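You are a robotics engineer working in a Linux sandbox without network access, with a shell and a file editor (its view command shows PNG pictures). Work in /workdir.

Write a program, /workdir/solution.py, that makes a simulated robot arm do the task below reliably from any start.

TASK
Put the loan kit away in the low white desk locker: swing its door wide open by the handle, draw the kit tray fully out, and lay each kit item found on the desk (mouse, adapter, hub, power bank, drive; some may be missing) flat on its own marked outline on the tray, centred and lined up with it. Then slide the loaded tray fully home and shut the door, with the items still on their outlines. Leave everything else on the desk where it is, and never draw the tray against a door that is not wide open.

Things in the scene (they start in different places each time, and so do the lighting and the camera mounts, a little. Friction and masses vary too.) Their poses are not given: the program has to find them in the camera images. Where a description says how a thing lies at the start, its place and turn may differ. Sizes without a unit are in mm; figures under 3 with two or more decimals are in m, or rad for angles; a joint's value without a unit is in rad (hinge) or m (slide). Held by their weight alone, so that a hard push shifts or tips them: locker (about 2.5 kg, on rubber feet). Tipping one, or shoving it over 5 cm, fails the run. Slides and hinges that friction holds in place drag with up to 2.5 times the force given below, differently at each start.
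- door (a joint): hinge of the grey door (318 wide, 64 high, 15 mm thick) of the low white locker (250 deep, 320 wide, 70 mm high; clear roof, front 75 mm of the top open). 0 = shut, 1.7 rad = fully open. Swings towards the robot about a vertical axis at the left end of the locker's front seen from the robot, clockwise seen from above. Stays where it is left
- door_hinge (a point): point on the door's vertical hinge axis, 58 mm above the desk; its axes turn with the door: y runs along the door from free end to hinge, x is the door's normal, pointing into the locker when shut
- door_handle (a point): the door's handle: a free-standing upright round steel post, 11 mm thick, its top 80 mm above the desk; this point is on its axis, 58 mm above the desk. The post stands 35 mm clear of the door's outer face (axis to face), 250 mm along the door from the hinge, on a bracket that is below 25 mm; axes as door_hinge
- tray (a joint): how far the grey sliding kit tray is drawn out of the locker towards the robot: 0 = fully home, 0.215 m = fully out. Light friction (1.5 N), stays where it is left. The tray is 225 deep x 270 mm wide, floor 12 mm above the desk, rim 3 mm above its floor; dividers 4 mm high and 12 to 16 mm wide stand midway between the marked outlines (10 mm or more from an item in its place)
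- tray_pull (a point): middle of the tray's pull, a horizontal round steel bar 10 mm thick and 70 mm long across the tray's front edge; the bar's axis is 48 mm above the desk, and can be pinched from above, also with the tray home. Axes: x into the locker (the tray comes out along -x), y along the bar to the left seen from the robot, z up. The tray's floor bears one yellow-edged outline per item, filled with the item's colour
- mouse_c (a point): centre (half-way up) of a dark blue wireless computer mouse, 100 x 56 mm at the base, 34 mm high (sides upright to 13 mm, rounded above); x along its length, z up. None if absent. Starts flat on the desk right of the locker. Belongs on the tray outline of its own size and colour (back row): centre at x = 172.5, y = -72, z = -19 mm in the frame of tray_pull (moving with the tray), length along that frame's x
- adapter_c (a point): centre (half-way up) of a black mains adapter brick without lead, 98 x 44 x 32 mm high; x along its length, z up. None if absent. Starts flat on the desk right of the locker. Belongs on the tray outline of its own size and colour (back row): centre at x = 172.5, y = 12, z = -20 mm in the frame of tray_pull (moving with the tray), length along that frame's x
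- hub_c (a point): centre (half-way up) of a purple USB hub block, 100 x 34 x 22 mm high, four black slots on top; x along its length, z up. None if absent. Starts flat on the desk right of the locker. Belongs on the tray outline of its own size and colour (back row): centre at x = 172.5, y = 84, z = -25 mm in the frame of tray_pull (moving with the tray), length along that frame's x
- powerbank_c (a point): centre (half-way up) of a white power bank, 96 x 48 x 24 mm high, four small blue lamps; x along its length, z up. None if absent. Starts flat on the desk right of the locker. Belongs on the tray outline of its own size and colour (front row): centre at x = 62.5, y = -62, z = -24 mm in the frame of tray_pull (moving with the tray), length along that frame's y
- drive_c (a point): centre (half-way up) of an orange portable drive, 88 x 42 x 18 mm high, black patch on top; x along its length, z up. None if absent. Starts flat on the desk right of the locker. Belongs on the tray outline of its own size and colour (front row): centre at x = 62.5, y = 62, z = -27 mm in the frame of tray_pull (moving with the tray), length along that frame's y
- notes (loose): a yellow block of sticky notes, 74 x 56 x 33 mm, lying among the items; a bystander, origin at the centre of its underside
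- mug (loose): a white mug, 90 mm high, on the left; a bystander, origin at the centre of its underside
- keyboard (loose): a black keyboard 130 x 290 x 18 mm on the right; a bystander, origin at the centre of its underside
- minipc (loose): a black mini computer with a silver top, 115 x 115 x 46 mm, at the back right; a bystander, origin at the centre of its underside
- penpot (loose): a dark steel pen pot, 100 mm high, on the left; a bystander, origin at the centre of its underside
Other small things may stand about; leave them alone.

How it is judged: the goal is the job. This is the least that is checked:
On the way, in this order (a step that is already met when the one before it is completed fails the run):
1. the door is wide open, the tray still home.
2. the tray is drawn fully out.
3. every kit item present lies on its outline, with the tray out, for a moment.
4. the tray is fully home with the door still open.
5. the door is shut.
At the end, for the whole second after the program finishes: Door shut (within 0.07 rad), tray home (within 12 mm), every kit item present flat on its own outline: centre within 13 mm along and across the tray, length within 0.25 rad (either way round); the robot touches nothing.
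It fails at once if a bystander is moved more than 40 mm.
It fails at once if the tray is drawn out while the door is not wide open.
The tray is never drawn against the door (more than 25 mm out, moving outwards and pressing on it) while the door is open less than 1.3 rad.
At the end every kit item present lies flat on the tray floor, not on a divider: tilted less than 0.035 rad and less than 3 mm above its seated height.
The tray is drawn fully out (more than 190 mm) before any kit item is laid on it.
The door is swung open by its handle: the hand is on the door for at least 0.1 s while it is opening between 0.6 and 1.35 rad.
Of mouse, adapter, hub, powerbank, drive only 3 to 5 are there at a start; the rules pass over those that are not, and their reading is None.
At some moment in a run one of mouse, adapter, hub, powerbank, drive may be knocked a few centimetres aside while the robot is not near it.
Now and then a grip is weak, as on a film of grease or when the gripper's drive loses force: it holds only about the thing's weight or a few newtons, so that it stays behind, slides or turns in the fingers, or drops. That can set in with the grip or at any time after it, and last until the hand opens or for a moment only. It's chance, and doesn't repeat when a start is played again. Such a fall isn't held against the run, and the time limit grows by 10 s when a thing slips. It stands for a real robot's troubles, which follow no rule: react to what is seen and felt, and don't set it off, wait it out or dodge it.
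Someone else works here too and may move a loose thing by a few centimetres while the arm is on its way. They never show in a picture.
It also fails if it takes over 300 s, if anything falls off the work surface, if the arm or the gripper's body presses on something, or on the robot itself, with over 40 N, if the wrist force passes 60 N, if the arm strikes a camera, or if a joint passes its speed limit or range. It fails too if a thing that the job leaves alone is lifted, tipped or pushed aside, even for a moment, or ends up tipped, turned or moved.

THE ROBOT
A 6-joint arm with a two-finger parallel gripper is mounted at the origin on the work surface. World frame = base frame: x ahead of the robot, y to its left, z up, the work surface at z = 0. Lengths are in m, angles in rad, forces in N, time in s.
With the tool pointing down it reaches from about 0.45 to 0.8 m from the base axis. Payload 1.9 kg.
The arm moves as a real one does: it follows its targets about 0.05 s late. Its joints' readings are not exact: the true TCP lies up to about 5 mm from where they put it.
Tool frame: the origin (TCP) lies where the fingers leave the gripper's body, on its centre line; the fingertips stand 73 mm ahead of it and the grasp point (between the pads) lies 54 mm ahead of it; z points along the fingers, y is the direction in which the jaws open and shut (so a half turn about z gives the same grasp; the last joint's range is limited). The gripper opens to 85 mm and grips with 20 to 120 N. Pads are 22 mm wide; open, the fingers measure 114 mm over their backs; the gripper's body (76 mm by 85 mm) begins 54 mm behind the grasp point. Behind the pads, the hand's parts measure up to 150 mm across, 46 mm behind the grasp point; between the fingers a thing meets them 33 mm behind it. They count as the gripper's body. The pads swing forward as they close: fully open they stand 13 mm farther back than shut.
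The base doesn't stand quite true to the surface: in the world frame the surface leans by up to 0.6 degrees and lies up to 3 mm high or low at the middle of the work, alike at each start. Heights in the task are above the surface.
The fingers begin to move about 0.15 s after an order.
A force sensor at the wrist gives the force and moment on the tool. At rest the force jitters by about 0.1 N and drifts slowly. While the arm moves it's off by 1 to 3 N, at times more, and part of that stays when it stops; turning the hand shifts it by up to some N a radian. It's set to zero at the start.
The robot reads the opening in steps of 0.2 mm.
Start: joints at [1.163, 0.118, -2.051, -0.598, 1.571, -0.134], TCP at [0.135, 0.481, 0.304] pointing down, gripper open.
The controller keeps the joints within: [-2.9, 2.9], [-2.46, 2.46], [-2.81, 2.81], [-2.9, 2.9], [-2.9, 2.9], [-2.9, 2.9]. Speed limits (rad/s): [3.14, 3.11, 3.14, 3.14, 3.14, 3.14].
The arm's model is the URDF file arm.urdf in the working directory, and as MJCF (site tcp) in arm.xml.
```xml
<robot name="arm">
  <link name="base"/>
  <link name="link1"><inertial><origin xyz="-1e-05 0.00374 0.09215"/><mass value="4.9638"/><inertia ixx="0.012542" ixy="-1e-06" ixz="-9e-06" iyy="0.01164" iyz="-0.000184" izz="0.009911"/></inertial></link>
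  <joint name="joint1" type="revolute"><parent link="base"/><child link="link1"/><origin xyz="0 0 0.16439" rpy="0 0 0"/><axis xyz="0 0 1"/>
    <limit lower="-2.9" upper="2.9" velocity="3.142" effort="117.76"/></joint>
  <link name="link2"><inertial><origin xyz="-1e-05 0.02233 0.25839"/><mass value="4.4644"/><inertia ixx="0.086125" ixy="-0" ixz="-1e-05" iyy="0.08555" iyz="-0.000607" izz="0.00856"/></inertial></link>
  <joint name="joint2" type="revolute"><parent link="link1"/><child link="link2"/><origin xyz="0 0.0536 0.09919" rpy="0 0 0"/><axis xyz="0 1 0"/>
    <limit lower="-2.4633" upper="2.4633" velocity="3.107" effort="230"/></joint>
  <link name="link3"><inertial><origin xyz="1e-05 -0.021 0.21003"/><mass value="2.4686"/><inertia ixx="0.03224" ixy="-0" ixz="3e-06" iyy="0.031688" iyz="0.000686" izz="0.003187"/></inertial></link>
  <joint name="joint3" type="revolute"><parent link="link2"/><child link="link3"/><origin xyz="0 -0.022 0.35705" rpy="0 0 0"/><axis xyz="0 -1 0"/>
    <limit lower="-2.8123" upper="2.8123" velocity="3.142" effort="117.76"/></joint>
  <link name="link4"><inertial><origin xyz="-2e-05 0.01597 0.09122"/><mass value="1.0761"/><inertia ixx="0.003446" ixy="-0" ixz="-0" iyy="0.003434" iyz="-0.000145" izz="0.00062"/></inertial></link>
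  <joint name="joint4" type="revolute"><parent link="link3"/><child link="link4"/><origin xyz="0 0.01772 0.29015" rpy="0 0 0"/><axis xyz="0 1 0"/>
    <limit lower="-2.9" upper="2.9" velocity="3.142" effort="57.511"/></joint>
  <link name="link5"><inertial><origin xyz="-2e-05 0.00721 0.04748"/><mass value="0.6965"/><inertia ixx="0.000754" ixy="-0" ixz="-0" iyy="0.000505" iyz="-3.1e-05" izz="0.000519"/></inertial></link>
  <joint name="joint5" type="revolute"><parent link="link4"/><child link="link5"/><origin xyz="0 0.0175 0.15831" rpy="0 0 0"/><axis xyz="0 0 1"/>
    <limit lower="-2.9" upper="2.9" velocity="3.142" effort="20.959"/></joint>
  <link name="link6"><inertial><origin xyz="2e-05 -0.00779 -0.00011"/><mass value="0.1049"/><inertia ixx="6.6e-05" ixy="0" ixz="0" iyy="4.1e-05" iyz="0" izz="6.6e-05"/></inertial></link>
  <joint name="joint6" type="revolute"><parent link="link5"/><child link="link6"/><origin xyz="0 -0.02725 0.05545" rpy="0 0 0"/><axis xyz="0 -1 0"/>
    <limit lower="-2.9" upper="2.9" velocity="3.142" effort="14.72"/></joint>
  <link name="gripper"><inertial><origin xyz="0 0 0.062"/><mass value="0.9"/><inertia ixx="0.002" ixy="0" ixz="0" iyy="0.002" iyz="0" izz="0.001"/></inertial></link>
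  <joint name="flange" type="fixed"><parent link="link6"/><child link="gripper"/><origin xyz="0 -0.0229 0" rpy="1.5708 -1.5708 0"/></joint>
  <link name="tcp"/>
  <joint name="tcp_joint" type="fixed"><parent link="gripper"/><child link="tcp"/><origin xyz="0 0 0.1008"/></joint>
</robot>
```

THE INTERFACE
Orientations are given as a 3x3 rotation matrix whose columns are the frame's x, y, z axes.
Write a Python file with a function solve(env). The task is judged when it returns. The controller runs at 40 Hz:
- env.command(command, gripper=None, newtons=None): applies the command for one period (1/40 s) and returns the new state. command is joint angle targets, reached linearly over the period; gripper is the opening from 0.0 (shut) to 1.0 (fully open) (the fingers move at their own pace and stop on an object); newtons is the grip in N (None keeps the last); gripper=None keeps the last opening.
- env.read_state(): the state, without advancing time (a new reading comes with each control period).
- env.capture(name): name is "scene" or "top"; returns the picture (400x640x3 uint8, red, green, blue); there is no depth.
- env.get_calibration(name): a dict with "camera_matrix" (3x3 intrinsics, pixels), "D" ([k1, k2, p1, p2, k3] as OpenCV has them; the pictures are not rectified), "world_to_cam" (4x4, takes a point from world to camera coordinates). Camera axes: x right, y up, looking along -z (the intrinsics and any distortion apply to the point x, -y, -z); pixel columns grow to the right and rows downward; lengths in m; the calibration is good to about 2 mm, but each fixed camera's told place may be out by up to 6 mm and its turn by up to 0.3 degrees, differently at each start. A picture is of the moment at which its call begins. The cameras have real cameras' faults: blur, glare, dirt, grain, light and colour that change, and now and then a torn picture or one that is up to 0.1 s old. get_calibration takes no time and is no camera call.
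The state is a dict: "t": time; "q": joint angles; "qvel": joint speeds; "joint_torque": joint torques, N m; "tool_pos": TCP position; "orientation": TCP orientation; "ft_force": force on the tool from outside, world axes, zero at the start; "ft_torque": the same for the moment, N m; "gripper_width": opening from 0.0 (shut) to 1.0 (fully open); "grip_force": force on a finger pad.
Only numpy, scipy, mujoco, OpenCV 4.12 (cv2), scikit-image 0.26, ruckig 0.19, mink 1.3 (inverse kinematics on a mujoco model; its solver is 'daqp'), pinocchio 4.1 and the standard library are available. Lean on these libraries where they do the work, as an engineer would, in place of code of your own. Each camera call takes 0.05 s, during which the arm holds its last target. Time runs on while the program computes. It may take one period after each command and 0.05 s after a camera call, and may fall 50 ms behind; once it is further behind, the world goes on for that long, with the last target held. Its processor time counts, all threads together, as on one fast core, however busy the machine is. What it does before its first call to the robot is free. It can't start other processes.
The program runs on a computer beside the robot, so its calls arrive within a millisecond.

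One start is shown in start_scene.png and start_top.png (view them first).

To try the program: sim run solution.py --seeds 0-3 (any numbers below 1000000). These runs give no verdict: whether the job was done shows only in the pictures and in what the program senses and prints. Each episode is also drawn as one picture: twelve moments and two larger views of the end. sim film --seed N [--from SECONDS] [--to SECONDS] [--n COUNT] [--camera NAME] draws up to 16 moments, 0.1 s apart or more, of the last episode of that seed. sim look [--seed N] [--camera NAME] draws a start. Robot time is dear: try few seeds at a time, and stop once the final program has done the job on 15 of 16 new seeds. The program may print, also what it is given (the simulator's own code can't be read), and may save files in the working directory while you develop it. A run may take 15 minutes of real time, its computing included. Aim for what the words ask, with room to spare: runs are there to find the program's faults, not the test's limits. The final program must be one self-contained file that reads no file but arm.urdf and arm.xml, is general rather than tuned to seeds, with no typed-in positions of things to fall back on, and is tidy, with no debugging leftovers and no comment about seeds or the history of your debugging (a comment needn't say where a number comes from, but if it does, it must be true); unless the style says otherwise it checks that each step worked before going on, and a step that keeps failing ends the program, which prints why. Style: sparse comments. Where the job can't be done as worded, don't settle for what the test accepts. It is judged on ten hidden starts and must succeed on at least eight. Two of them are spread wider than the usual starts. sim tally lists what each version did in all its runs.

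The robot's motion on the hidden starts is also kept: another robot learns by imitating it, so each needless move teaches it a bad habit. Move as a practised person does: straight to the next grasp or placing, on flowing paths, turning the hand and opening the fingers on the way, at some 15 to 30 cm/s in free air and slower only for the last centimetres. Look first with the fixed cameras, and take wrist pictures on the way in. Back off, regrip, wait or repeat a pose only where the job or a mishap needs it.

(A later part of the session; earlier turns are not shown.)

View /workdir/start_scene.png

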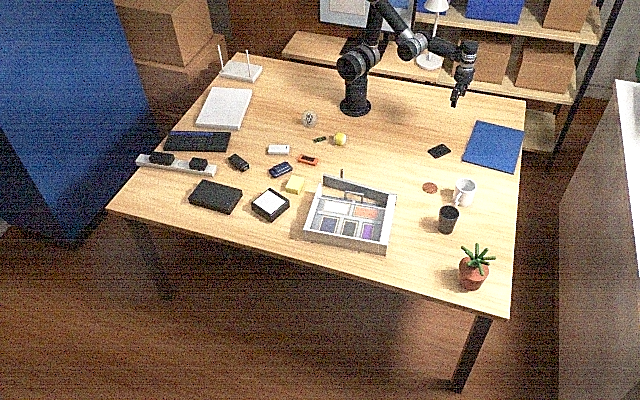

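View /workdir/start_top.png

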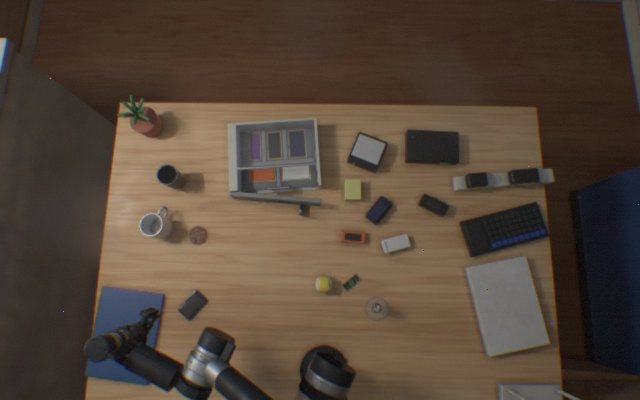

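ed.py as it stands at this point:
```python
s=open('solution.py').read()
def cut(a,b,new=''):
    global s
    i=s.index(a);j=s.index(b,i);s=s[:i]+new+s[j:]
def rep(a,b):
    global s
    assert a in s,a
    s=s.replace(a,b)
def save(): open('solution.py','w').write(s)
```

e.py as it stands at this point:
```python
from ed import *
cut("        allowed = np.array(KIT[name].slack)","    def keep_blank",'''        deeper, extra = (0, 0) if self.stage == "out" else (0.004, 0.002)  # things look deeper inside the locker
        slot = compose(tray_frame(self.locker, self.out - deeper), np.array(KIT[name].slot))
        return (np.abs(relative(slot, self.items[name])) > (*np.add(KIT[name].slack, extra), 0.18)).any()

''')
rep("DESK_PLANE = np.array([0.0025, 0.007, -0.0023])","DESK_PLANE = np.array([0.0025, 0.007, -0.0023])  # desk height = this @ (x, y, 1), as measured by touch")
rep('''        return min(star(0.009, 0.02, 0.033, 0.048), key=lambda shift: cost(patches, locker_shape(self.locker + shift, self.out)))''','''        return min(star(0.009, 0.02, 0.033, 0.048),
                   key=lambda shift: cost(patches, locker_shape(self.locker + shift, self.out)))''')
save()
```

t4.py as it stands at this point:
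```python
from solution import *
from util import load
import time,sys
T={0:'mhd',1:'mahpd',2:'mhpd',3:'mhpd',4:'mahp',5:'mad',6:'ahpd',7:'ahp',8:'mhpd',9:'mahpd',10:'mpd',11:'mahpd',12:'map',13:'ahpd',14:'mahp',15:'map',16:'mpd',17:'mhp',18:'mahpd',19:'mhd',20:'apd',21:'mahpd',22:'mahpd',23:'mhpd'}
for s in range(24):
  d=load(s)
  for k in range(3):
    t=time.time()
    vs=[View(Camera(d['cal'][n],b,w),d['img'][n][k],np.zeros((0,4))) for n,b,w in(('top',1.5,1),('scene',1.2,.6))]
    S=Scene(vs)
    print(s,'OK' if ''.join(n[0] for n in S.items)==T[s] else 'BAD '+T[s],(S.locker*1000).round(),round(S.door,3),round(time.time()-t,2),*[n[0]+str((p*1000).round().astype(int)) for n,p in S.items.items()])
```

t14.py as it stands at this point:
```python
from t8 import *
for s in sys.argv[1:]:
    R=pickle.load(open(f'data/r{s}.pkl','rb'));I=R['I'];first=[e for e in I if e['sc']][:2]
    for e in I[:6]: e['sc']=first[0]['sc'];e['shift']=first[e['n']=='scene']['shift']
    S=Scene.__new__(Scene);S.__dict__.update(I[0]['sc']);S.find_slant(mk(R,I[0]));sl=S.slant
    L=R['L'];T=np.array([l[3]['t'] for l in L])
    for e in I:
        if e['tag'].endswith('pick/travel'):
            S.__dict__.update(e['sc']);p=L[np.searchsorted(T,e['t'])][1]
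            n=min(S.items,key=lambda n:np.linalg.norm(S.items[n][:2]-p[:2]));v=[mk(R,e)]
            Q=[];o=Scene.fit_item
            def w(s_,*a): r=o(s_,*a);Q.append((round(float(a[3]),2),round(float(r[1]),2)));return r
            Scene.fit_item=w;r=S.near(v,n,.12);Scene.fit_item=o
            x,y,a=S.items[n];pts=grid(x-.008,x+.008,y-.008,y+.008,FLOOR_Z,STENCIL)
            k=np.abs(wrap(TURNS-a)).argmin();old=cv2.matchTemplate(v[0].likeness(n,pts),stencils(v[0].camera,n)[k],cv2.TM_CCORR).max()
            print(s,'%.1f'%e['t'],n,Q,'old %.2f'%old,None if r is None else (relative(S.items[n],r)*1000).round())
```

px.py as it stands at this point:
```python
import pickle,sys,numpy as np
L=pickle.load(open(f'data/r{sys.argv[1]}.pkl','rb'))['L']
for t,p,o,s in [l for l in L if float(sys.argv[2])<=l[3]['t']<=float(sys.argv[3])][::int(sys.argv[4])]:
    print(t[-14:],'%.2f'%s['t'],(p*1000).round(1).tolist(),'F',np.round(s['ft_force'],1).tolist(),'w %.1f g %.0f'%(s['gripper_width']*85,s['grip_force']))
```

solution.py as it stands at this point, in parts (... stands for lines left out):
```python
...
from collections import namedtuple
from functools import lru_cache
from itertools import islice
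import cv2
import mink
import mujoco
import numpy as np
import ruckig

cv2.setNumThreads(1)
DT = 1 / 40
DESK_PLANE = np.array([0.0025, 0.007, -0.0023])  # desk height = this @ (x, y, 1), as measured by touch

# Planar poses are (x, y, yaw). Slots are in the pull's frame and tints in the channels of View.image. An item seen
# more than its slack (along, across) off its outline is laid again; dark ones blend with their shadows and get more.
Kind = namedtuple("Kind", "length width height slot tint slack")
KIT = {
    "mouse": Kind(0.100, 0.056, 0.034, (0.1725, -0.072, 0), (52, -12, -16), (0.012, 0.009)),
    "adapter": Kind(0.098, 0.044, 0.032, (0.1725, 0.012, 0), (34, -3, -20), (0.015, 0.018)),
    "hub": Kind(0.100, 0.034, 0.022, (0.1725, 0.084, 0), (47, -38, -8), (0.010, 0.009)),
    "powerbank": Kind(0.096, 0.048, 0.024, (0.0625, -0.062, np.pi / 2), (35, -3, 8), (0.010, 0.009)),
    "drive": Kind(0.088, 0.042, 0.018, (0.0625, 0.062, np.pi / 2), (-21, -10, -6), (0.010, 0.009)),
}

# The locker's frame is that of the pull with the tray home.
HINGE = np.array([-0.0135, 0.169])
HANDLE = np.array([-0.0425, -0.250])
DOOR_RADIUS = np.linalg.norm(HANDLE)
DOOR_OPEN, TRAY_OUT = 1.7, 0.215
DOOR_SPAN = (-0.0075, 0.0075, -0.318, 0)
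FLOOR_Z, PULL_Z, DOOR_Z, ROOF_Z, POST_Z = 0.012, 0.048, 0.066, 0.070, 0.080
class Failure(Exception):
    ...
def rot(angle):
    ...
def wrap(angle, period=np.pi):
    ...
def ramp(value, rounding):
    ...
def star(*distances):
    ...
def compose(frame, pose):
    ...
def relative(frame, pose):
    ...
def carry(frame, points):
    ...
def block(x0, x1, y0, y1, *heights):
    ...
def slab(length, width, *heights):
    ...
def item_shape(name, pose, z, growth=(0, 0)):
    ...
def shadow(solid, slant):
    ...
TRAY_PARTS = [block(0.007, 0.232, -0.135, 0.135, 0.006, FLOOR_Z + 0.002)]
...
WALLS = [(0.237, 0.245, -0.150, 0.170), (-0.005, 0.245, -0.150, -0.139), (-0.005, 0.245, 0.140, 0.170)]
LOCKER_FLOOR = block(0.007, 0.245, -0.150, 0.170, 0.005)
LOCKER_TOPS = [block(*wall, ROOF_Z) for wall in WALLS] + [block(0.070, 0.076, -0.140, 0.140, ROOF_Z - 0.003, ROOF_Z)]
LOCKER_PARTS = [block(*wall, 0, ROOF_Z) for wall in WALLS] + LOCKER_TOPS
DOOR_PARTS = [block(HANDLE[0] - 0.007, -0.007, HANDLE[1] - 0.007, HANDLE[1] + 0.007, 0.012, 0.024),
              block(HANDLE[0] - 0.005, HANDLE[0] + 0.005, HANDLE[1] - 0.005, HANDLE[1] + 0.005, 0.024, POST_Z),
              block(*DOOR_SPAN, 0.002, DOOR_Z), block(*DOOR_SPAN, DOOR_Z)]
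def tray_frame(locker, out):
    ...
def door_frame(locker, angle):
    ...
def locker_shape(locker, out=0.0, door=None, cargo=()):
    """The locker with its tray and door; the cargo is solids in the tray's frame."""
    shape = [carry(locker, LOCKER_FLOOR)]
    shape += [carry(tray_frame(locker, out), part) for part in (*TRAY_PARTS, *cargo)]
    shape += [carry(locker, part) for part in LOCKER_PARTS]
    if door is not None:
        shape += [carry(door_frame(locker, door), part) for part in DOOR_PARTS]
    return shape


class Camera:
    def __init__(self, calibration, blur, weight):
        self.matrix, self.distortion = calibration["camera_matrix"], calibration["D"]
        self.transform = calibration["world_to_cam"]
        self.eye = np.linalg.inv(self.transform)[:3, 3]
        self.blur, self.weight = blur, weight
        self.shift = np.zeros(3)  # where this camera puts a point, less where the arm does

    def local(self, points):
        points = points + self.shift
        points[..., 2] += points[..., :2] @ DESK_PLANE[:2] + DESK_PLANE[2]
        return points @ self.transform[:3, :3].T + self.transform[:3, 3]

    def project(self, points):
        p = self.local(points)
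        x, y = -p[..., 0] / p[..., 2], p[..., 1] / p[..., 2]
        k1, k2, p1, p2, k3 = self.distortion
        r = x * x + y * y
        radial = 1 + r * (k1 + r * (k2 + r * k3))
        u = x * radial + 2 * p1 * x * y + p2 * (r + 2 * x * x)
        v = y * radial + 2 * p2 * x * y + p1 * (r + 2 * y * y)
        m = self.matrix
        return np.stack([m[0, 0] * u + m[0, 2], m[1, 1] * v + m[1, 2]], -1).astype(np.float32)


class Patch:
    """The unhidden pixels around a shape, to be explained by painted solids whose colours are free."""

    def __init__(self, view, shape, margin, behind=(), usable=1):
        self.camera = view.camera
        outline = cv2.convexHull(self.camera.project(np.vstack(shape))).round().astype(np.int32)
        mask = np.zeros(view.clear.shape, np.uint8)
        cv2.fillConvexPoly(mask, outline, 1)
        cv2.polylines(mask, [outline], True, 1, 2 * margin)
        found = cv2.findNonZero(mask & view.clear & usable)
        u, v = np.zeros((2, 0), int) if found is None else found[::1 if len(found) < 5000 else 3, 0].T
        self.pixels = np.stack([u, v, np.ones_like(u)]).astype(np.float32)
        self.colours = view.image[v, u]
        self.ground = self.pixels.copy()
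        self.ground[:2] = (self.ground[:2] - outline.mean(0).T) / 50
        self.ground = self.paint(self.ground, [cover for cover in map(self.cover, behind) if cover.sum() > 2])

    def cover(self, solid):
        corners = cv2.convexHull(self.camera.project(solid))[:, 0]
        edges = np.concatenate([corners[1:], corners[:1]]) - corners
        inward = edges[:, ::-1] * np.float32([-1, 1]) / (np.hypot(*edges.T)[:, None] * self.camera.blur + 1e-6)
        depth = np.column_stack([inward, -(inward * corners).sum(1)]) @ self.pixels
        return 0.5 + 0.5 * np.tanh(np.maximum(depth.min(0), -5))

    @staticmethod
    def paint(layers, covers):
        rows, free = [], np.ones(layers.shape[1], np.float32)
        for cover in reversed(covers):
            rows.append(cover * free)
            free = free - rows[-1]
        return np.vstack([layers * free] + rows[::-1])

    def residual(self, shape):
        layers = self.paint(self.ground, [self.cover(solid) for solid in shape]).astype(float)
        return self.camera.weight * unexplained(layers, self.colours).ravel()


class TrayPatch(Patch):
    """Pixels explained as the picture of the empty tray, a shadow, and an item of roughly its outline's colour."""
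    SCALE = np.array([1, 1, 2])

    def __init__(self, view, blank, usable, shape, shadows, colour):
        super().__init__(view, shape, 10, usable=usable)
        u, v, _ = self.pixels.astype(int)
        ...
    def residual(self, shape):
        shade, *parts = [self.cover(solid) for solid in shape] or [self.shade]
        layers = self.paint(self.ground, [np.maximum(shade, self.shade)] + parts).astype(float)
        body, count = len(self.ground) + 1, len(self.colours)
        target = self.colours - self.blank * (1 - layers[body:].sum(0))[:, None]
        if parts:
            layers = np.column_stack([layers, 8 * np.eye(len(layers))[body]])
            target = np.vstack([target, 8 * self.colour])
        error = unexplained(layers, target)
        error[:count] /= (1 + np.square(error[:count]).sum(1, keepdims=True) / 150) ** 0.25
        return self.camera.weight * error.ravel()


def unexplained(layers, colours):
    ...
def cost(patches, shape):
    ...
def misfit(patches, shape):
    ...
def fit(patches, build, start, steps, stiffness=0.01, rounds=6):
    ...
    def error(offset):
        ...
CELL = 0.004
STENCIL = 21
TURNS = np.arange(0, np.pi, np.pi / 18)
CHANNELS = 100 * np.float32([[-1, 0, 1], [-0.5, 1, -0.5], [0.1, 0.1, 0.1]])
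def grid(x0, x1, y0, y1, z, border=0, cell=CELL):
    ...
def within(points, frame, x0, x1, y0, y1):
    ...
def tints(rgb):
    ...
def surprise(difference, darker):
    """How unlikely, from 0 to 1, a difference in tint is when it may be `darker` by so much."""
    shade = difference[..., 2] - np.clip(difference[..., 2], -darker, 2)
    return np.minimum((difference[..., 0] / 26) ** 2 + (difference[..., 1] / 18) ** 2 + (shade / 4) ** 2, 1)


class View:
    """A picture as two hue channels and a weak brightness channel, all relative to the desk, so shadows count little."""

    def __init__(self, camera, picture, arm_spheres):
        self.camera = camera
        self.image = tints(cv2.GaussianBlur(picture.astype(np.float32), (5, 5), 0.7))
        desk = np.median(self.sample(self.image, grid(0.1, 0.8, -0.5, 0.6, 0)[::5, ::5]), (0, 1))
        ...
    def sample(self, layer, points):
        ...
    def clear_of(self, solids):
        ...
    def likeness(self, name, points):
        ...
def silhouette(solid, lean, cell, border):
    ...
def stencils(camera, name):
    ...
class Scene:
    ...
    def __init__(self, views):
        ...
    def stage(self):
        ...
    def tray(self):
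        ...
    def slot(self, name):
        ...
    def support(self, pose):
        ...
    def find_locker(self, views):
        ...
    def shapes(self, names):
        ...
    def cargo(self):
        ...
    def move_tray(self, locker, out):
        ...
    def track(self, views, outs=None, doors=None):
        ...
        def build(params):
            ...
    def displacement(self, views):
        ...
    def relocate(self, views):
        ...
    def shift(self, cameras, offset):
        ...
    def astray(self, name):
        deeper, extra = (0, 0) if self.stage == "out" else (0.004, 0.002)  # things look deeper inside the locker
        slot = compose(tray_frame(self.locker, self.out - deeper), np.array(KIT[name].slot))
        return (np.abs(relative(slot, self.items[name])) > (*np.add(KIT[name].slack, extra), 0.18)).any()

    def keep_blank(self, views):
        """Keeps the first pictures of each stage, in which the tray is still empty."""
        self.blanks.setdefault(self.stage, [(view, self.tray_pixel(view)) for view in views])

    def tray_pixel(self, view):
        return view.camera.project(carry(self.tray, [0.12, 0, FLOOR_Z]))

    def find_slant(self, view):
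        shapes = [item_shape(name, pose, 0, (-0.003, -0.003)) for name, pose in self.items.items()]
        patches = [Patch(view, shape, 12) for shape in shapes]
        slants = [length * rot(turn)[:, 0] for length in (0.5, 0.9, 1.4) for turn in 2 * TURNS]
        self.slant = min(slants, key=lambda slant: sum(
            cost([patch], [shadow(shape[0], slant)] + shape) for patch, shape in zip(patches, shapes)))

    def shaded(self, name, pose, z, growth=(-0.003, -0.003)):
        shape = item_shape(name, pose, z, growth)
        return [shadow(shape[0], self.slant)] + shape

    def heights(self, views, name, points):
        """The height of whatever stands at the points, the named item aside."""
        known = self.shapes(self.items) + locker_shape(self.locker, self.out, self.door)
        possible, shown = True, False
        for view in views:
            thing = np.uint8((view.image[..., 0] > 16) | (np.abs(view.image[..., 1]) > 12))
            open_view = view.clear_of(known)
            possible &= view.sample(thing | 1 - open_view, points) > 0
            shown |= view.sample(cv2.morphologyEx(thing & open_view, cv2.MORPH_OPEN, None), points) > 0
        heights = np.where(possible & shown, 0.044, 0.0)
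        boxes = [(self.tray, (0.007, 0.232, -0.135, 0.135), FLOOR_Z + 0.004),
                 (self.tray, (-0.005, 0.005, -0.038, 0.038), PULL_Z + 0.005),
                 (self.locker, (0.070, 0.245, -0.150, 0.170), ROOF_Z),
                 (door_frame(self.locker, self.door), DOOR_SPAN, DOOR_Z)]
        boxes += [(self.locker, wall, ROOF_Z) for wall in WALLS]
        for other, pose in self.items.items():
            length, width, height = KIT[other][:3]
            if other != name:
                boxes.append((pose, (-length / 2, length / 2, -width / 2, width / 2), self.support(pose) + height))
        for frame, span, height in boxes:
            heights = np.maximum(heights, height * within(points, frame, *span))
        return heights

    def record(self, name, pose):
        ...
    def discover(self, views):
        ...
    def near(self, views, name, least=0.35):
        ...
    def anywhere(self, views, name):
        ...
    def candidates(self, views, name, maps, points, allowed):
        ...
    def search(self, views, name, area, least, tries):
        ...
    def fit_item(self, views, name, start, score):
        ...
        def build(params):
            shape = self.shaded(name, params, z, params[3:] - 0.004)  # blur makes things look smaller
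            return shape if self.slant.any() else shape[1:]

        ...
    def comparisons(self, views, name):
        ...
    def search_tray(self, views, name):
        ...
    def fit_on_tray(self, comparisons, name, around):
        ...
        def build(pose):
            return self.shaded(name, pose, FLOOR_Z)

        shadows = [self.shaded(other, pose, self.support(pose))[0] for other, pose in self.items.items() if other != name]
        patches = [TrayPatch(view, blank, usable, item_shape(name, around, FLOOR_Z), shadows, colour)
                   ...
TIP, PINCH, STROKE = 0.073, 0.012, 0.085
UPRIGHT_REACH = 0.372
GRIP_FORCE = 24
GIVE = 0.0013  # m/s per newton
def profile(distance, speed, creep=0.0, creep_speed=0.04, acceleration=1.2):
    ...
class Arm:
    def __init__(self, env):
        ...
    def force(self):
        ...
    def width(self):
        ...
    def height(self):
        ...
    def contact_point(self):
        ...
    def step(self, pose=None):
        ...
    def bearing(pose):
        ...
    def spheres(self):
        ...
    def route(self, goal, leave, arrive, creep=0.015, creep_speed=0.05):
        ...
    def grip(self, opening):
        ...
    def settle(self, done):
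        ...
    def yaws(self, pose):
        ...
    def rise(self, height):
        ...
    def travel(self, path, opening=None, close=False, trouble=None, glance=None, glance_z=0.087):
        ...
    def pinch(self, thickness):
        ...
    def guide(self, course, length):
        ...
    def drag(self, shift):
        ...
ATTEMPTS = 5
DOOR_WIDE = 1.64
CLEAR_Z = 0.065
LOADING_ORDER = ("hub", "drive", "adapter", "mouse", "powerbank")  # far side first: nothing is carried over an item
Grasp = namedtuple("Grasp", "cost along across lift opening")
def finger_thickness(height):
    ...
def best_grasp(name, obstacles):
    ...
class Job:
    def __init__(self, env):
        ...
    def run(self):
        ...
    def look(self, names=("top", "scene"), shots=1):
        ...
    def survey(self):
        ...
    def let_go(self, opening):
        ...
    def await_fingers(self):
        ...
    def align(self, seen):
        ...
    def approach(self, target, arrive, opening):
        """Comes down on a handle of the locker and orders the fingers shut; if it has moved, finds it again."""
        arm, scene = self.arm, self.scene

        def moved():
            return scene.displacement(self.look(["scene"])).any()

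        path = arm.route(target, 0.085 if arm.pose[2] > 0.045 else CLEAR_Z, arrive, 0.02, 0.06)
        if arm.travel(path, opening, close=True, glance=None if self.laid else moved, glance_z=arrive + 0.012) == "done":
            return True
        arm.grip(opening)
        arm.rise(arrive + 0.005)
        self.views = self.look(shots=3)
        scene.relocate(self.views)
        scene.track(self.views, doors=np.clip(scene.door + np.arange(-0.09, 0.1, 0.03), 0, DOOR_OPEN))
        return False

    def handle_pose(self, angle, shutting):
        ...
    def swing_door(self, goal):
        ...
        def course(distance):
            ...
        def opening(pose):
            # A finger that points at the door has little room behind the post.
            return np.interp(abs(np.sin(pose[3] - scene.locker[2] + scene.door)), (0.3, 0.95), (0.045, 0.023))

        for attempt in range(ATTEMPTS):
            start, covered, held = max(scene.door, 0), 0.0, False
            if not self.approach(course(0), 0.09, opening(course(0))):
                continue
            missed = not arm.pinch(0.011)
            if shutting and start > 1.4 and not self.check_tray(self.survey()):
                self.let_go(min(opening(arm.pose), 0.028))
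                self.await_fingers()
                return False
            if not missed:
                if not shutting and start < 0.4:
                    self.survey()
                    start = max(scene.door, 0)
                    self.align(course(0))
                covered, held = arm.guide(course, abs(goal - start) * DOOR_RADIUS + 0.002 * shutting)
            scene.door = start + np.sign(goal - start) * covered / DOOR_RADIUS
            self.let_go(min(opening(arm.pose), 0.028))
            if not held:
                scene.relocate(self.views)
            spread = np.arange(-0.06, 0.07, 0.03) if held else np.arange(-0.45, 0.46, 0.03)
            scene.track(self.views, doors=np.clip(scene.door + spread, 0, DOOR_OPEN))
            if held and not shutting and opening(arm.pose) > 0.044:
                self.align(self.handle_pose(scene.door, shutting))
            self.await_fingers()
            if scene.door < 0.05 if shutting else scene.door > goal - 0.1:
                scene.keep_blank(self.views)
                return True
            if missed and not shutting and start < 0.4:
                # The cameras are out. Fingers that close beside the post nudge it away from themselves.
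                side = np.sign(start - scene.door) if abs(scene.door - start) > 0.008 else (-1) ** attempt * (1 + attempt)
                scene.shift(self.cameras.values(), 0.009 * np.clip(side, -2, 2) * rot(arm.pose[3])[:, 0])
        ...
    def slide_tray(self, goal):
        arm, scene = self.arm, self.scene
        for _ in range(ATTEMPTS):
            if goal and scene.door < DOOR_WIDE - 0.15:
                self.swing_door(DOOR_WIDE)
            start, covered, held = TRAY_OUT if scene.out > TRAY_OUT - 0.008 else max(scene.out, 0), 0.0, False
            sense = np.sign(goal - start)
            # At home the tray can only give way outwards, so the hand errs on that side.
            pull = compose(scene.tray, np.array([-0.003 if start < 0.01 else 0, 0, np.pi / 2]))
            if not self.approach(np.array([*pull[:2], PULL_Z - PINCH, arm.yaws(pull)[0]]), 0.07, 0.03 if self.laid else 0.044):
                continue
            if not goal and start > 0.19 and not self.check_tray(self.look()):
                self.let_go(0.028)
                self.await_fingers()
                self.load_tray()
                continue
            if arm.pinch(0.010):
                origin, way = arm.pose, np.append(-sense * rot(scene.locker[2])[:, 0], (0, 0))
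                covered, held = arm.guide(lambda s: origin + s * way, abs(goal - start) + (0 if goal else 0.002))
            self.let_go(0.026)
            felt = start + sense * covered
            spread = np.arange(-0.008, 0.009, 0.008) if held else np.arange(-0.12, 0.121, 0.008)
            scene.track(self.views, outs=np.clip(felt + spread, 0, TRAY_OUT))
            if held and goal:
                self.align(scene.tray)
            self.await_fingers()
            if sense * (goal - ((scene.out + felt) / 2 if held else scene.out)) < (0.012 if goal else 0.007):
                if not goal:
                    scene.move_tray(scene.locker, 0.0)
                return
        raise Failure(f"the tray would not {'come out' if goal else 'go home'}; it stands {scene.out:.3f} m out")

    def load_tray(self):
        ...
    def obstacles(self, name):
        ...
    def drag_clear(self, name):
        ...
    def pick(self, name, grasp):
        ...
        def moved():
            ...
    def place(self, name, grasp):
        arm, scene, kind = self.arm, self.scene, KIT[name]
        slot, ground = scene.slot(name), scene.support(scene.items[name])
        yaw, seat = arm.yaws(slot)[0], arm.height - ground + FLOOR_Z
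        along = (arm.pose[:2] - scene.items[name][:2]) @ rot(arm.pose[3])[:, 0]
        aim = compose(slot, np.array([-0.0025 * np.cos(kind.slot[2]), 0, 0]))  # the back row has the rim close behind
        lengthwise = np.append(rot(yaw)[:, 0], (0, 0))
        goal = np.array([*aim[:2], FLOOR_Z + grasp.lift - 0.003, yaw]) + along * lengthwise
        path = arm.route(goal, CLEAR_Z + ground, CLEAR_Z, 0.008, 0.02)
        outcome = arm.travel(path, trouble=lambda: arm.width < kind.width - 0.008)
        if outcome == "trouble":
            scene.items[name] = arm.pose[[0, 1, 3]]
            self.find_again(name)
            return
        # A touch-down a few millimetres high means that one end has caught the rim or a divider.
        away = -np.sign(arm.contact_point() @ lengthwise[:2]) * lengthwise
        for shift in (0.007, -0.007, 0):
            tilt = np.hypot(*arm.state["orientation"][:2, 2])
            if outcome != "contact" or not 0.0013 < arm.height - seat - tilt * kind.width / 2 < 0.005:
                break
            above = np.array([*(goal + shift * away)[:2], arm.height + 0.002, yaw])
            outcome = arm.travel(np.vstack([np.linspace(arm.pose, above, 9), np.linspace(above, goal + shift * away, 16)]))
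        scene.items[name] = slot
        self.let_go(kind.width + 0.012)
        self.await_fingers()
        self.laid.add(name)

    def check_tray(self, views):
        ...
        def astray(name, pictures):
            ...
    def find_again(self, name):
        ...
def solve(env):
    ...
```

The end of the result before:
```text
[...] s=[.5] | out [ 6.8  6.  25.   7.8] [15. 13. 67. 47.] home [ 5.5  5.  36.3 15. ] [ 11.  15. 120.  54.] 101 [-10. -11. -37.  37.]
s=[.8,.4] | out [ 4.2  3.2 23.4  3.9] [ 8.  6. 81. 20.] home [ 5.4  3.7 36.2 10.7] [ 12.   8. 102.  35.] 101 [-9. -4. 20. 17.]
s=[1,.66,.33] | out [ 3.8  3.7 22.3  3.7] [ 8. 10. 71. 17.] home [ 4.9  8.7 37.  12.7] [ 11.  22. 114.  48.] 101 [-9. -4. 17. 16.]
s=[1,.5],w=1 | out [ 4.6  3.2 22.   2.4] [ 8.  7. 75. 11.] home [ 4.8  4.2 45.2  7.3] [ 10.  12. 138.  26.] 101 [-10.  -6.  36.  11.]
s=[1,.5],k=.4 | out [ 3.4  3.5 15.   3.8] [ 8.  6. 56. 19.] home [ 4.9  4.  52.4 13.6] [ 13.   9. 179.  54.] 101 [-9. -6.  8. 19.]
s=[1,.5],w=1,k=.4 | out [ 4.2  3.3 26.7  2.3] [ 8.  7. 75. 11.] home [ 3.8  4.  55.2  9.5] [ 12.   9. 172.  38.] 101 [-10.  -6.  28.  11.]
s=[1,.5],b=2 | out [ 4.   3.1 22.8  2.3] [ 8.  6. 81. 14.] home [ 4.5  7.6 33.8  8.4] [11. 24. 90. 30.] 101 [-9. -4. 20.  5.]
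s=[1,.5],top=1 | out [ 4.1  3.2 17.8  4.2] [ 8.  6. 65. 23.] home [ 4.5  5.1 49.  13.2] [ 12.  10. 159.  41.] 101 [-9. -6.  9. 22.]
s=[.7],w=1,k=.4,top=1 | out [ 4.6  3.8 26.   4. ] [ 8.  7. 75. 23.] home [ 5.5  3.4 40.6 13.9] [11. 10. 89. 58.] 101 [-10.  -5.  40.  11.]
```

```bash
cd /workdir && export OPENBLAS_NUM_THREADS=1; for n in mouse hub powerbank drive; do echo $n; N=$n python3 t16.py k=0 's=[.9,.45],k=.4'; done;  for n in mouse adapter powerbank; do V=1 N=$n python3 t16.py 's=[.9,.45],k=.4'; done
```

```text
mouse
k=0 | out [ 3.   2.8 36.4  2. ] [ 7.  5. 97.  6.] home [ 2.9  3.  32.1 10.9] [12.  7. 89. 46.] 101 [ 2. 10. 11.  3.]
s=[.9,.45],k=.4 | out [ 2.9  2.8 28.   2. ] [ 6.  7. 70.  7.] home [ 2.8  3.  25.9 10.9] [12.  7. 70. 46.] 101 [ 2. 10. -7.  1.]
hub
k=0 | out [ 4.   7.1 19.  52.4] [  8.  30.  46. 369.] home [ 3.7  2.5 16.7  7.1] [11.  6. 39. 30.] 101 [-4.  0. 31.  3.]
s=[.9,.45],k=.4 | out [ 3.9  7.1 14.9 53.7] [  8.  30.  35. 380.] home [ 3.6  1.8 11.7  6.7] [12.  4. 33. 25.] 101 [-4. -0. 15.  3.]
powerbank
k=0 | out [ 2.8  2.  41.8  1.7] [  8.   6. 106.   9.] home [ 2.4  7.1 66.1  5.5] [  5.  37. 193.  28.] 101 [  4.  -2. -28.   1.]
s=[.9,.45],k=.4 | out [ 2.4  1.7 26.2  2.4] [ 6.  5. 64. 13.] home [ 2.6  2.8 36.2  2.6] [  6.   7. 106.  11.] 101 [ -1.  -2. -31.   1.]
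drive
k=0 | out [ 6.3  5.8 40.4 14.3] [ 25.  25. 221.  87.] home [ 7.2  8.1 16.2 44.7] [ 23.  22.  42. 155.] 101 [-1.  0.  1.  0.]
s=[.9,.45],k=.4 | out [ 6.   5.6 38.2 16.8] [ 25.  26. 211. 102.] home [ 7.1  7.9 15.8 46.6] [ 23.  22.  48. 159.] 101 [-1.  0.  4.  0.]
s=[.9,.45],k=.4 | out [ 2.9  2.8 28.   2. ] [ 6.  7. 70.  7.] home [ 2.8  3.  25.9 10.9] [12.  7. 70. 46.] 101 [ 2. 10. -7.  1.]
1 [-1.3 -0.5] u[5,3,-17,5] u[5,3,-15,5] u[6,3,-1,7] u[5,3,-1,6] u[2,3,-23,4] u[5,3,-3,5] h[7,5,20,16]
2 [-0.2 -1.4] u[-2,-7,-48,5] u[-2,-7,-48,6] h[3,-7,-48,7]
3 [-0.2 -1.4] u[5,-6,13,6] u[6,-5,9,6] h[12,-6,40,46]
4 [-0.2 -1.4] u[3,-2,70,2] u[4,-2,61,2] u[3,-2,58,2] h[6,-4,48,15]
5 [-0.7 -1.2] u[6,-2,35,4] h[9,-2,44,19]
8 [ 0.2 -1.4] u[5,-4,-4,3] u[5,-4,3,4] h[8,-4,-9,27] h[10,-3,0,34]
9 [-0.7 -1.2] u[2,0,34,0] u[4,0,50,1] p[10,-1,36,10] p[9,-1,50,9] u[6,1,25,2] u[2,-1,64,1] u[1,0,36,0] h[4,-2,9,3] h[6,-1,19,4]
10 [-0.5 -0.8] u[0,-3,-1,2] u[0,-4,-5,2] p[5,-3,-13,11] p[6,-3,-11,11] u[1,-3,35,2] u[-3,-1,-5,1] u[-2,-2,20,1] u[0,-3,27,2] h[2,1,32,0] h[2,1,29,0]
11 [-0.2 -1.4] u[-1,2,18,0] u[2,1,25,1] h[7,0,37,10] h[7,-1,40,11]
12 [-1.1 -0.9] u[1,-1,6,0] u[1,-1,11,0] h[4,-1,52,5] h[4,-1,70,6]
100 [ 0.2 -0.9] u[-2,0,14,1] u[-3,0,5,1] h[2,5,33,3] h[2,5,34,3]
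101 [-0.7 -0.6] u[1,10,-8,2] u[2,10,-6,0] h[6,1,12,5] h[7,2,6,7]
102 [0.9 0. ] u[1,-1,30,0] h[6,-2,16,6] h[5,-1,21,5]
s=[.9,.45],k=.4 | out [ 3.6  3.6 14.3  3.4] [ 7.  6. 49. 15.] home [ 5.4  3.5 45.9 14. ] [ 13.   7. 156.  55.] 101 [-9. -5. 13. 17.]
1 [-1.3 -0.5] u[0,6,6,6] u[0,6,14,7] u[0,6,8,6] u[1,6,18,6] u[1,6,8,9] u[-3,5,36,8] u[0,6,14,8] h[-7,5,-21,21]
4 [-0.2 -1.4] u[7,-1,21,5] u[7,0,26,7] u[7,1,44,9] u[7,0,5,8] h[10,1,156,27]
5 [-0.7 -1.2] u[5,-2,32,6] u[5,-2,30,7] h[12,-5,15,55]
6 [ 0.7 -1.2] u[2,-3,23,1] h[-1,-1,17,1]
7 [-0.2 -1.4] u[4,0,17,3] u[6,-5,-11,15] u[7,4,29,9] h[12,3,-1,37]
9 [-0.7 -1.2] u[1,0,-1,0] u[1,-2,49,1] u[2,0,14,0] p[8,-2,34,11] p[8,-1,38,11] u[5,0,0,2] u[1,-1,2,0] u[-1,0,1,0] h[6,-3,35,6] h[5,-3,41,6]
11 [-0.2 -1.4] u[1,-6,13,4] u[-3,-6,-3,3] u[2,-6,12,5] h[6,-7,-32,25] h[6,-7,-20,23]
12 [-1.1 -0.9] u[-6,0,18,8] u[-4,1,4,5] u[-6,0,15,7] h[0,0,-35,2] h[0,0,-23,1]
13 [ 0.7 -0.6] u[4,-1,19,3] u[4,-1,6,2] h[13,2,31,15] h[13,2,33,16]
101 [-0.7 -0.6] u[-10,-7,3,16] u[-9,-4,22,17] u[-9,-5,15,19] h[-7,-6,27,26] h[-5,-4,49,13]
102 [0.9 0. ] u[1,-2,36,1] u[1,-3,40,2] h[6,-5,-41,7] h[4,-6,-23,5]
s=[.9,.45],k=.4 | out [ 2.4  1.7 26.2  2.4] [ 6.  5. 64. 13.] home [ 2.6  2.8 36.2  2.6] [  6.   7. 106.  11.] 101 [ -1.  -2. -31.   1.]
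1 [-1.3 -0.5] u[1,-2,-10,0] u[0,-4,-30,1] u[0,-3,-41,1] u[2,-4,-37,13] u[0,-2,64,1] h[0,-7,48,9]
2 [-0.2 -1.4] u[-2,-1,-8,0] h[-3,-4,-7,3]
3 [-0.2 -1.4] u[-1,-3,10,1] h[-6,-4,18,11]
4 [-0.2 -1.4] u[-4,0,22,3] h[-5,3,-106,5]
6 [ 0.7 -1.2] u[-4,1,-13,3] u[-3,1,27,1] h[-4,2,-69,3]
7 [-0.2 -1.4] u[-1,-2,-47,1] u[-2,-2,1,1] h[-5,-2,10,5]
8 [ 0.2 -1.4] u[4,-1,20,1] h[2,-1,34,1] h[2,-3,50,2]
9 [-0.7 -1.2] u[-2,-2,-27,0] p[-4,-6,8,6] p[-3,-6,11,5] u[-1,-5,-24,1] u[-2,-2,-41,0] h[-4,-4,9,4] h[-4,-5,17,4]
10 [-0.5 -0.8] u[-3,-1,18,1] p[-2,-4,4,2] p[-3,-4,3,2] u[-3,0,2,2] u[-4,2,34,1] u[-6,3,8,4] u[-4,0,12,2] h[-3,0,23,1] h[-2,0,-40,1]
11 [-0.2 -1.4] u[0,-1,2,0] h[-2,-4,33,3] h[-2,-4,-37,3]
12 [-1.1 -0.9] u[-5,-2,-15,2] h[-5,-3,14,5] h[-5,-4,-8,9]
13 [ 0.7 -0.6] u[-2,0,10,1] h[-3,-4,5,4] h[-2,-6,14,8]
100 [ 0.2 -0.9] u[5,0,-24,2] h[3,1,-13,1] h[4,3,-73,2]
101 [-0.7 -0.6] u[-1,-2,-31,1] h[-6,1,37,3] h[-4,-1,32,3]
103 [-0.2  0.9] u[0,-2,-20,1] h[-1,-5,-26,2] h[-2,-7,-5,3]
```

```bash
cd /workdir && export OPENBLAS_NUM_THREADS=1; cat > e.py <<'E'
from ed import *
import ed,re
cut(" An item seen\n# more than","Kind = named","\n")
rep("slot tint slack","slot tint")
for a in(", (0.012, 0.009))",", (0.015, 0.018))",", (0.010, 0.009))"): rep(a,")")
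rep("(*np.add(KIT[name].slack, extra), 0.18)","(0.010 + extra, 0.009 + extra, 0.19)")
cut("        shade, *parts = [self.cover","        if parts:",'''        shade, core, *parts = [self.cover(solid) for solid in shape] or [self.shade] * 2
        layers = self.paint(self.ground, [np.maximum(shade, self.shade), core] + parts).astype(float)
        body, count = len(self.ground) + 2, len(self.colours)
        target = self.colours - self.blank * (1 - layers[body:].sum(0) - 0.4 * layers[body - 2:body].sum(0))[:, None]
''')
rep("the empty tray, a shadow, and an item of roughly its outline's colour","the empty tray, a soft shadow, and an item of its outline's colour")
rep('''            return self.shaded(name, pose, FLOOR_Z)

        shadows = [self.shaded(other, pose, self.support(pose))[0] for other, pose in self.items.items() if other != name]
''','''            shape = item_shape(name, pose, FLOOR_Z, (-0.003, -0.003))
            return [shadow(shape[0], share * self.slant) for share in (0.9, 0.45)] + shape

        shadows = [shadow(self.shapes([other])[0], self.slant) for other in self.items if other != name]
''')
rep('''            shape = self.shaded(name, params, z, params[3:] - 0.004)  # blur makes things look smaller
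            return shape if self.slant.any() else shape[1:]
''','''            shape = item_shape(name, params, z, params[3:] - 0.004)  # blur makes things look smaller
            return [shadow(shape[0], self.slant)] + shape if self.slant.any() else shape
''')
cut("    def find_slant","    def heights",'''    def find_slant(self, view):
        """Finds the slant at which the items' shadows best cover the darker parts of the desk around them."""
        slants = [length * rot(turn)[:, 0] for length in (0.5, 0.9, 1.4) for turn in 2 * TURNS]
        lit = np.zeros(len(slants))
        for name in self.items:
            solid = self.shapes([name])[0]
            patch = Patch(view, [solid], 14)
            desk, brightness = (np.abs(patch.colours[:, :2]) < (14, 10)).all(1), patch.colours[:, 2]
            if desk.any():
                votes = np.clip(brightness - np.percentile(brightness[desk], 70) + 1.8, -1, 1)
                votes *= desk * (1 - patch.cover(solid))
                lit += [patch.cover(shadow(solid, slant)) @ votes for slant in slants]
        self.slant = slants[lit.argmin()]

''')
rep("A picture as two hue channels and a weak brightness channel, all relative to the desk, so shadows count little.","A picture as two hue channels and a weak brightness channel, relative to the desk, so shadows count little.")
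rep('''        if arm.travel(path, opening, close=True, glance=None if self.laid else moved, glance_z=arrive + 0.012) == "done":''','''        glance = None if self.laid else moved
        if arm.travel(path, opening, close=True, glance=glance, glance_z=arrive + 0.012) == "done":''')
rep('''                side = np.sign(start - scene.door) if abs(scene.door - start) > 0.008 else (-1) ** attempt * (1 + attempt)
                scene.shift(self.cameras.values(), 0.009 * np.clip(side, -2, 2) * rot''','''                nudge = start - scene.door
                side = np.sign(nudge) if abs(nudge) > 0.008 else (-1) ** attempt * min(1 + attempt, 2)
                scene.shift(self.cameras.values(), 0.009 * side * rot''')
rep('''            if not self.approach(np.array([*pull[:2], PULL_Z - PINCH, arm.yaws(pull)[0]]), 0.07,''','''            target = np.array([*pull[:2], PULL_Z - PINCH, arm.yaws(pull)[0]])
            if not self.approach(target, 0.07,''')
rep('''            above = np.array([*(goal + shift * away)[:2], arm.height + 0.002, yaw])
''','''            below = goal + shift * away
            above = np.array([*below[:2], arm.height + 0.002, yaw])
''')
rep("np.linspace(above, goal + shift * away, 16)","np.linspace(above, below, 16)")
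save()
E
python3 e.py; awk 'length>120' solution.py; grep -n shaded solution.py; python3 t4.py | grep -c BAD; python3 t14.py 1 6 10 13 100 101| cut -c1-100; python3 px.py 100 31.1 31.6 1;  python3 px.py 100 33.0 33.5 1; python3 px.py 102 33.6 34.1 1
```

```text
0
1 14.3 hub [(0.91, 0.87)] old 0.91 [ 2.  0. -4.]
1 21.2 drive [(0.79, 0.65)] old 0.79 [ 2. -6. -7.]
1 28.1 adapter [(0.73, 0.56)] old 0.71 [-0.  5. -6.]
1 35.2 mouse [(0.82, 0.62)] old 0.82 [  0.   3. -31.]
1 42.2 powerbank [(0.89, 0.86)] old 0.88 [ 0. -1.  1.]
de_tray/travel 31.11 [390.4, 119.2, 36.4, 1648.2] F [-0.5, 0.5, 0.2] w 30.0 g 0
de_tray/travel 31.13 [390.4, 119.2, 36.1, 1648.2] F [-0.1, -0.1, -0.1] w 30.0 g 0
de_tray/travel 31.16 [390.4, 119.2, 36.0, 1648.2] F [-0.1, -0.3, 0.4] w 30.0 g 0
de_tray/travel 31.18 [390.4, 119.2, 36.0, 1648.2] F [-0.1, 0.1, -0.2] w 30.0 g 0
ide_tray/pinch 31.36 [390.4, 119.2, 36.0, 1648.2] F [0.5, -0.2, 0.3] w 13.0 g 0
ide_tray/pinch 31.38 [390.4, 119.2, 36.0, 1648.2] F [24.4, 4.7, -6.7] w 9.5 g 11
ide_tray/pinch 31.41 [391.1, 119.3, 36.0, 1648.2] F [-1.8, 0.1, -2.1] w 8.7 g 27
ide_tray/pinch 31.43 [391.1, 119.3, 36.0, 1648.2] F [-1.3, -0.2, -1.8] w 8.7 g 27
ide_tray/guide 31.46 [391.1, 119.3, 35.9, 1648.2] F [-1.6, -0.5, -1.7] w 8.7 g 27
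ide_tray/guide 31.48 [391.1, 119.3, 35.9, 1648.2] F [-1.6, -0.6, -1.8] w 8.7 g 27
ide_tray/guide 31.51 [391.2, 119.2, 35.8, 1648.2] F [-1.6, -0.6, -1.8] w 8.7 g 27
ide_tray/guide 31.53 [391.5, 119.3, 35.8, 1648.2] F [-1.5, -0.5, -1.7] w 8.7 g 27
ide_tray/guide 31.56 [392.1, 119.3, 35.7, 1648.2] F [-1.5, -0.4, -1.6] w 8.7 g 27
ide_tray/guide 31.58 [393.0, 119.3, 35.6, 1648.2] F [-3.0, -0.7, 1.0] w 8.7 g 27
ide_tray/guide 33.01 [600.2, 137.6, 34.7, 1648.2] F [-4.0, 1.9, 4.0] w 8.7 g 27
ide_tray/guide 33.03 [600.7, 137.7, 34.8, 1648.2] F [-4.4, 1.6, 3.5] w 8.7 g 27
ide_tray/guide 33.06 [601.1, 137.8, 34.9, 1648.2] F [-4.3, 1.9, 2.9] w 8.7 g 27
ide_tray/guide 33.08 [601.6, 137.9, 35.0, 1648.2] F [-4.2, 2.1, 2.4] w 8.7 g 27
ide_tray/guide 33.11 [602.0, 138.1, 35.1, 1648.2] F [-4.5, 2.2, 2.5] w 8.7 g 27
ide_tray/guide 33.13 [602.5, 138.2, 35.1, 1648.2] F [-3.8, 2.1, 2.6] w 8.7 g 27
ide_tray/guide 33.16 [602.9, 138.3, 35.2, 1648.2] F [-4.1, 1.9, 2.5] w 8.7 g 27
ide_tray/guide 33.18 [603.3, 138.4, 35.3, 1648.2] F [-3.7, 1.8, 2.6] w 8.7 g 27
ide_tray/guide 33.21 [603.8, 138.5, 35.4, 1648.2] F [-4.0, 2.0, 2.3] w 8.7 g 27
ide_tray/guide 33.23 [604.2, 138.6, 35.5, 1648.2] F [-3.9, 1.9, 2.2] w 8.7 g 27
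ide_tray/guide 33.26 [604.7, 138.7, 35.5, 1648.2] F [-3.8, 1.3, 1.9] w 8.7 g 27
ide_tray/guide 33.28 [605.1, 138.8, 35.6, 1648.2] F [-4.1, 1.2, 2.1] w 8.7 g 27
ide_tray/guide 33.31 [605.6, 138.9, 35.6, 1648.2] F [-12.1, 0.2, 6.2] w 8.7 g 27
ide_tray/guide 33.33 [604.0, 138.7, 35.6, 1648.2] F [-21.9, -1.8, 16.4] w 8.7 g 29
/slide_tray 33.36 [604.0, 138.7, 35.6, 1648.2] F [-19.8, -1.4, 16.7] w 8.7 g 29
ide_tray/guide 33.62 [580.0, 104.7, 33.3, -1489.1] F [-1.0, -1.5, 4.5] w 8.7 g 27
ide_tray/guide 33.64 [580.4, 104.7, 33.4, -1489.1] F [-1.2, -1.9, 4.9] w 8.7 g 27
ide_tray/guide 33.67 [580.9, 104.7, 33.6, -1489.1] F [-1.6, -1.8, 4.8] w 8.7 g 27
ide_tray/guide 33.69 [581.3, 104.7, 33.8, -1489.1] F [-1.9, -1.8, 4.4] w 8.7 g 27
ide_tray/guide 33.72 [581.8, 104.7, 33.9, -1489.1] F [-1.9, -1.9, 4.4] w 8.7 g 27
ide_tray/guide 33.74 [582.2, 104.6, 34.1, -1489.1] F [-1.5, -2.1, 4.2] w 8.7 g 27
ide_tray/guide 33.77 [582.7, 104.6, 34.2, -1489.1] F [-1.9, -2.1, 3.8] w 8.7 g 27
ide_tray/guide 33.79 [583.2, 104.6, 34.4, -1489.1] F [-2.0, -1.9, 3.7] w 8.7 g 27
ide_tray/guide 33.82 [583.6, 104.6, 34.5, -1489.1] F [-2.2, -1.7, 3.6] w 8.7 g 27
ide_tray/guide 33.84 [584.1, 104.6, 34.6, -1489.1] F [-1.8, -1.4, 3.4] w 8.7 g 27
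ide_tray/guide 33.87 [584.5, 104.6, 34.7, -1489.1] F [-1.6, -1.2, 3.3] w 8.7 g 27
ide_tray/guide 33.89 [585.0, 104.6, 34.9, -1489.1] F [-1.6, -1.3, 3.1] w 8.7 g 27
ide_tray/guide 33.92 [585.4, 104.6, 35.0, -1489.1] F [-12.6, -2.6, 9.2] w 8.7 g 28
ide_tray/guide 33.94 [583.9, 104.4, 35.0, -1489.1] F [-19.2, -3.6, 18.1] w 8.7 g 28
/slide_tray 33.97 [583.9, 104.4, 35.0, -1489.1] F [-17.0, -3.4, 18.2] w 8.7 g 28
Traceback (most recent call last):
  File "/workdir/t14.py", line 13, in <module>
    Scene.fit_item=w;r=S.near(v,n,.12);Scene.fit_item=o
                       ~~~~~~^^^^^^^^^
  File "/workdir/solution.py", line 505, in near
    pose, gain = self.fit_on_tray(self.comparisons(views, name), name, pose)
                                  ~~~~~~~~~~~~~~~~^^^^^^^^^^^^^
  File "/workdir/solution.py", line 565, in comparisons
    for view, (blank, pixel) in zip(views, self.blanks[self.stage]):
                                           ^^^^^^^^^^^
AttributeError: 'Scene' object has no attribute 'blanks'
```

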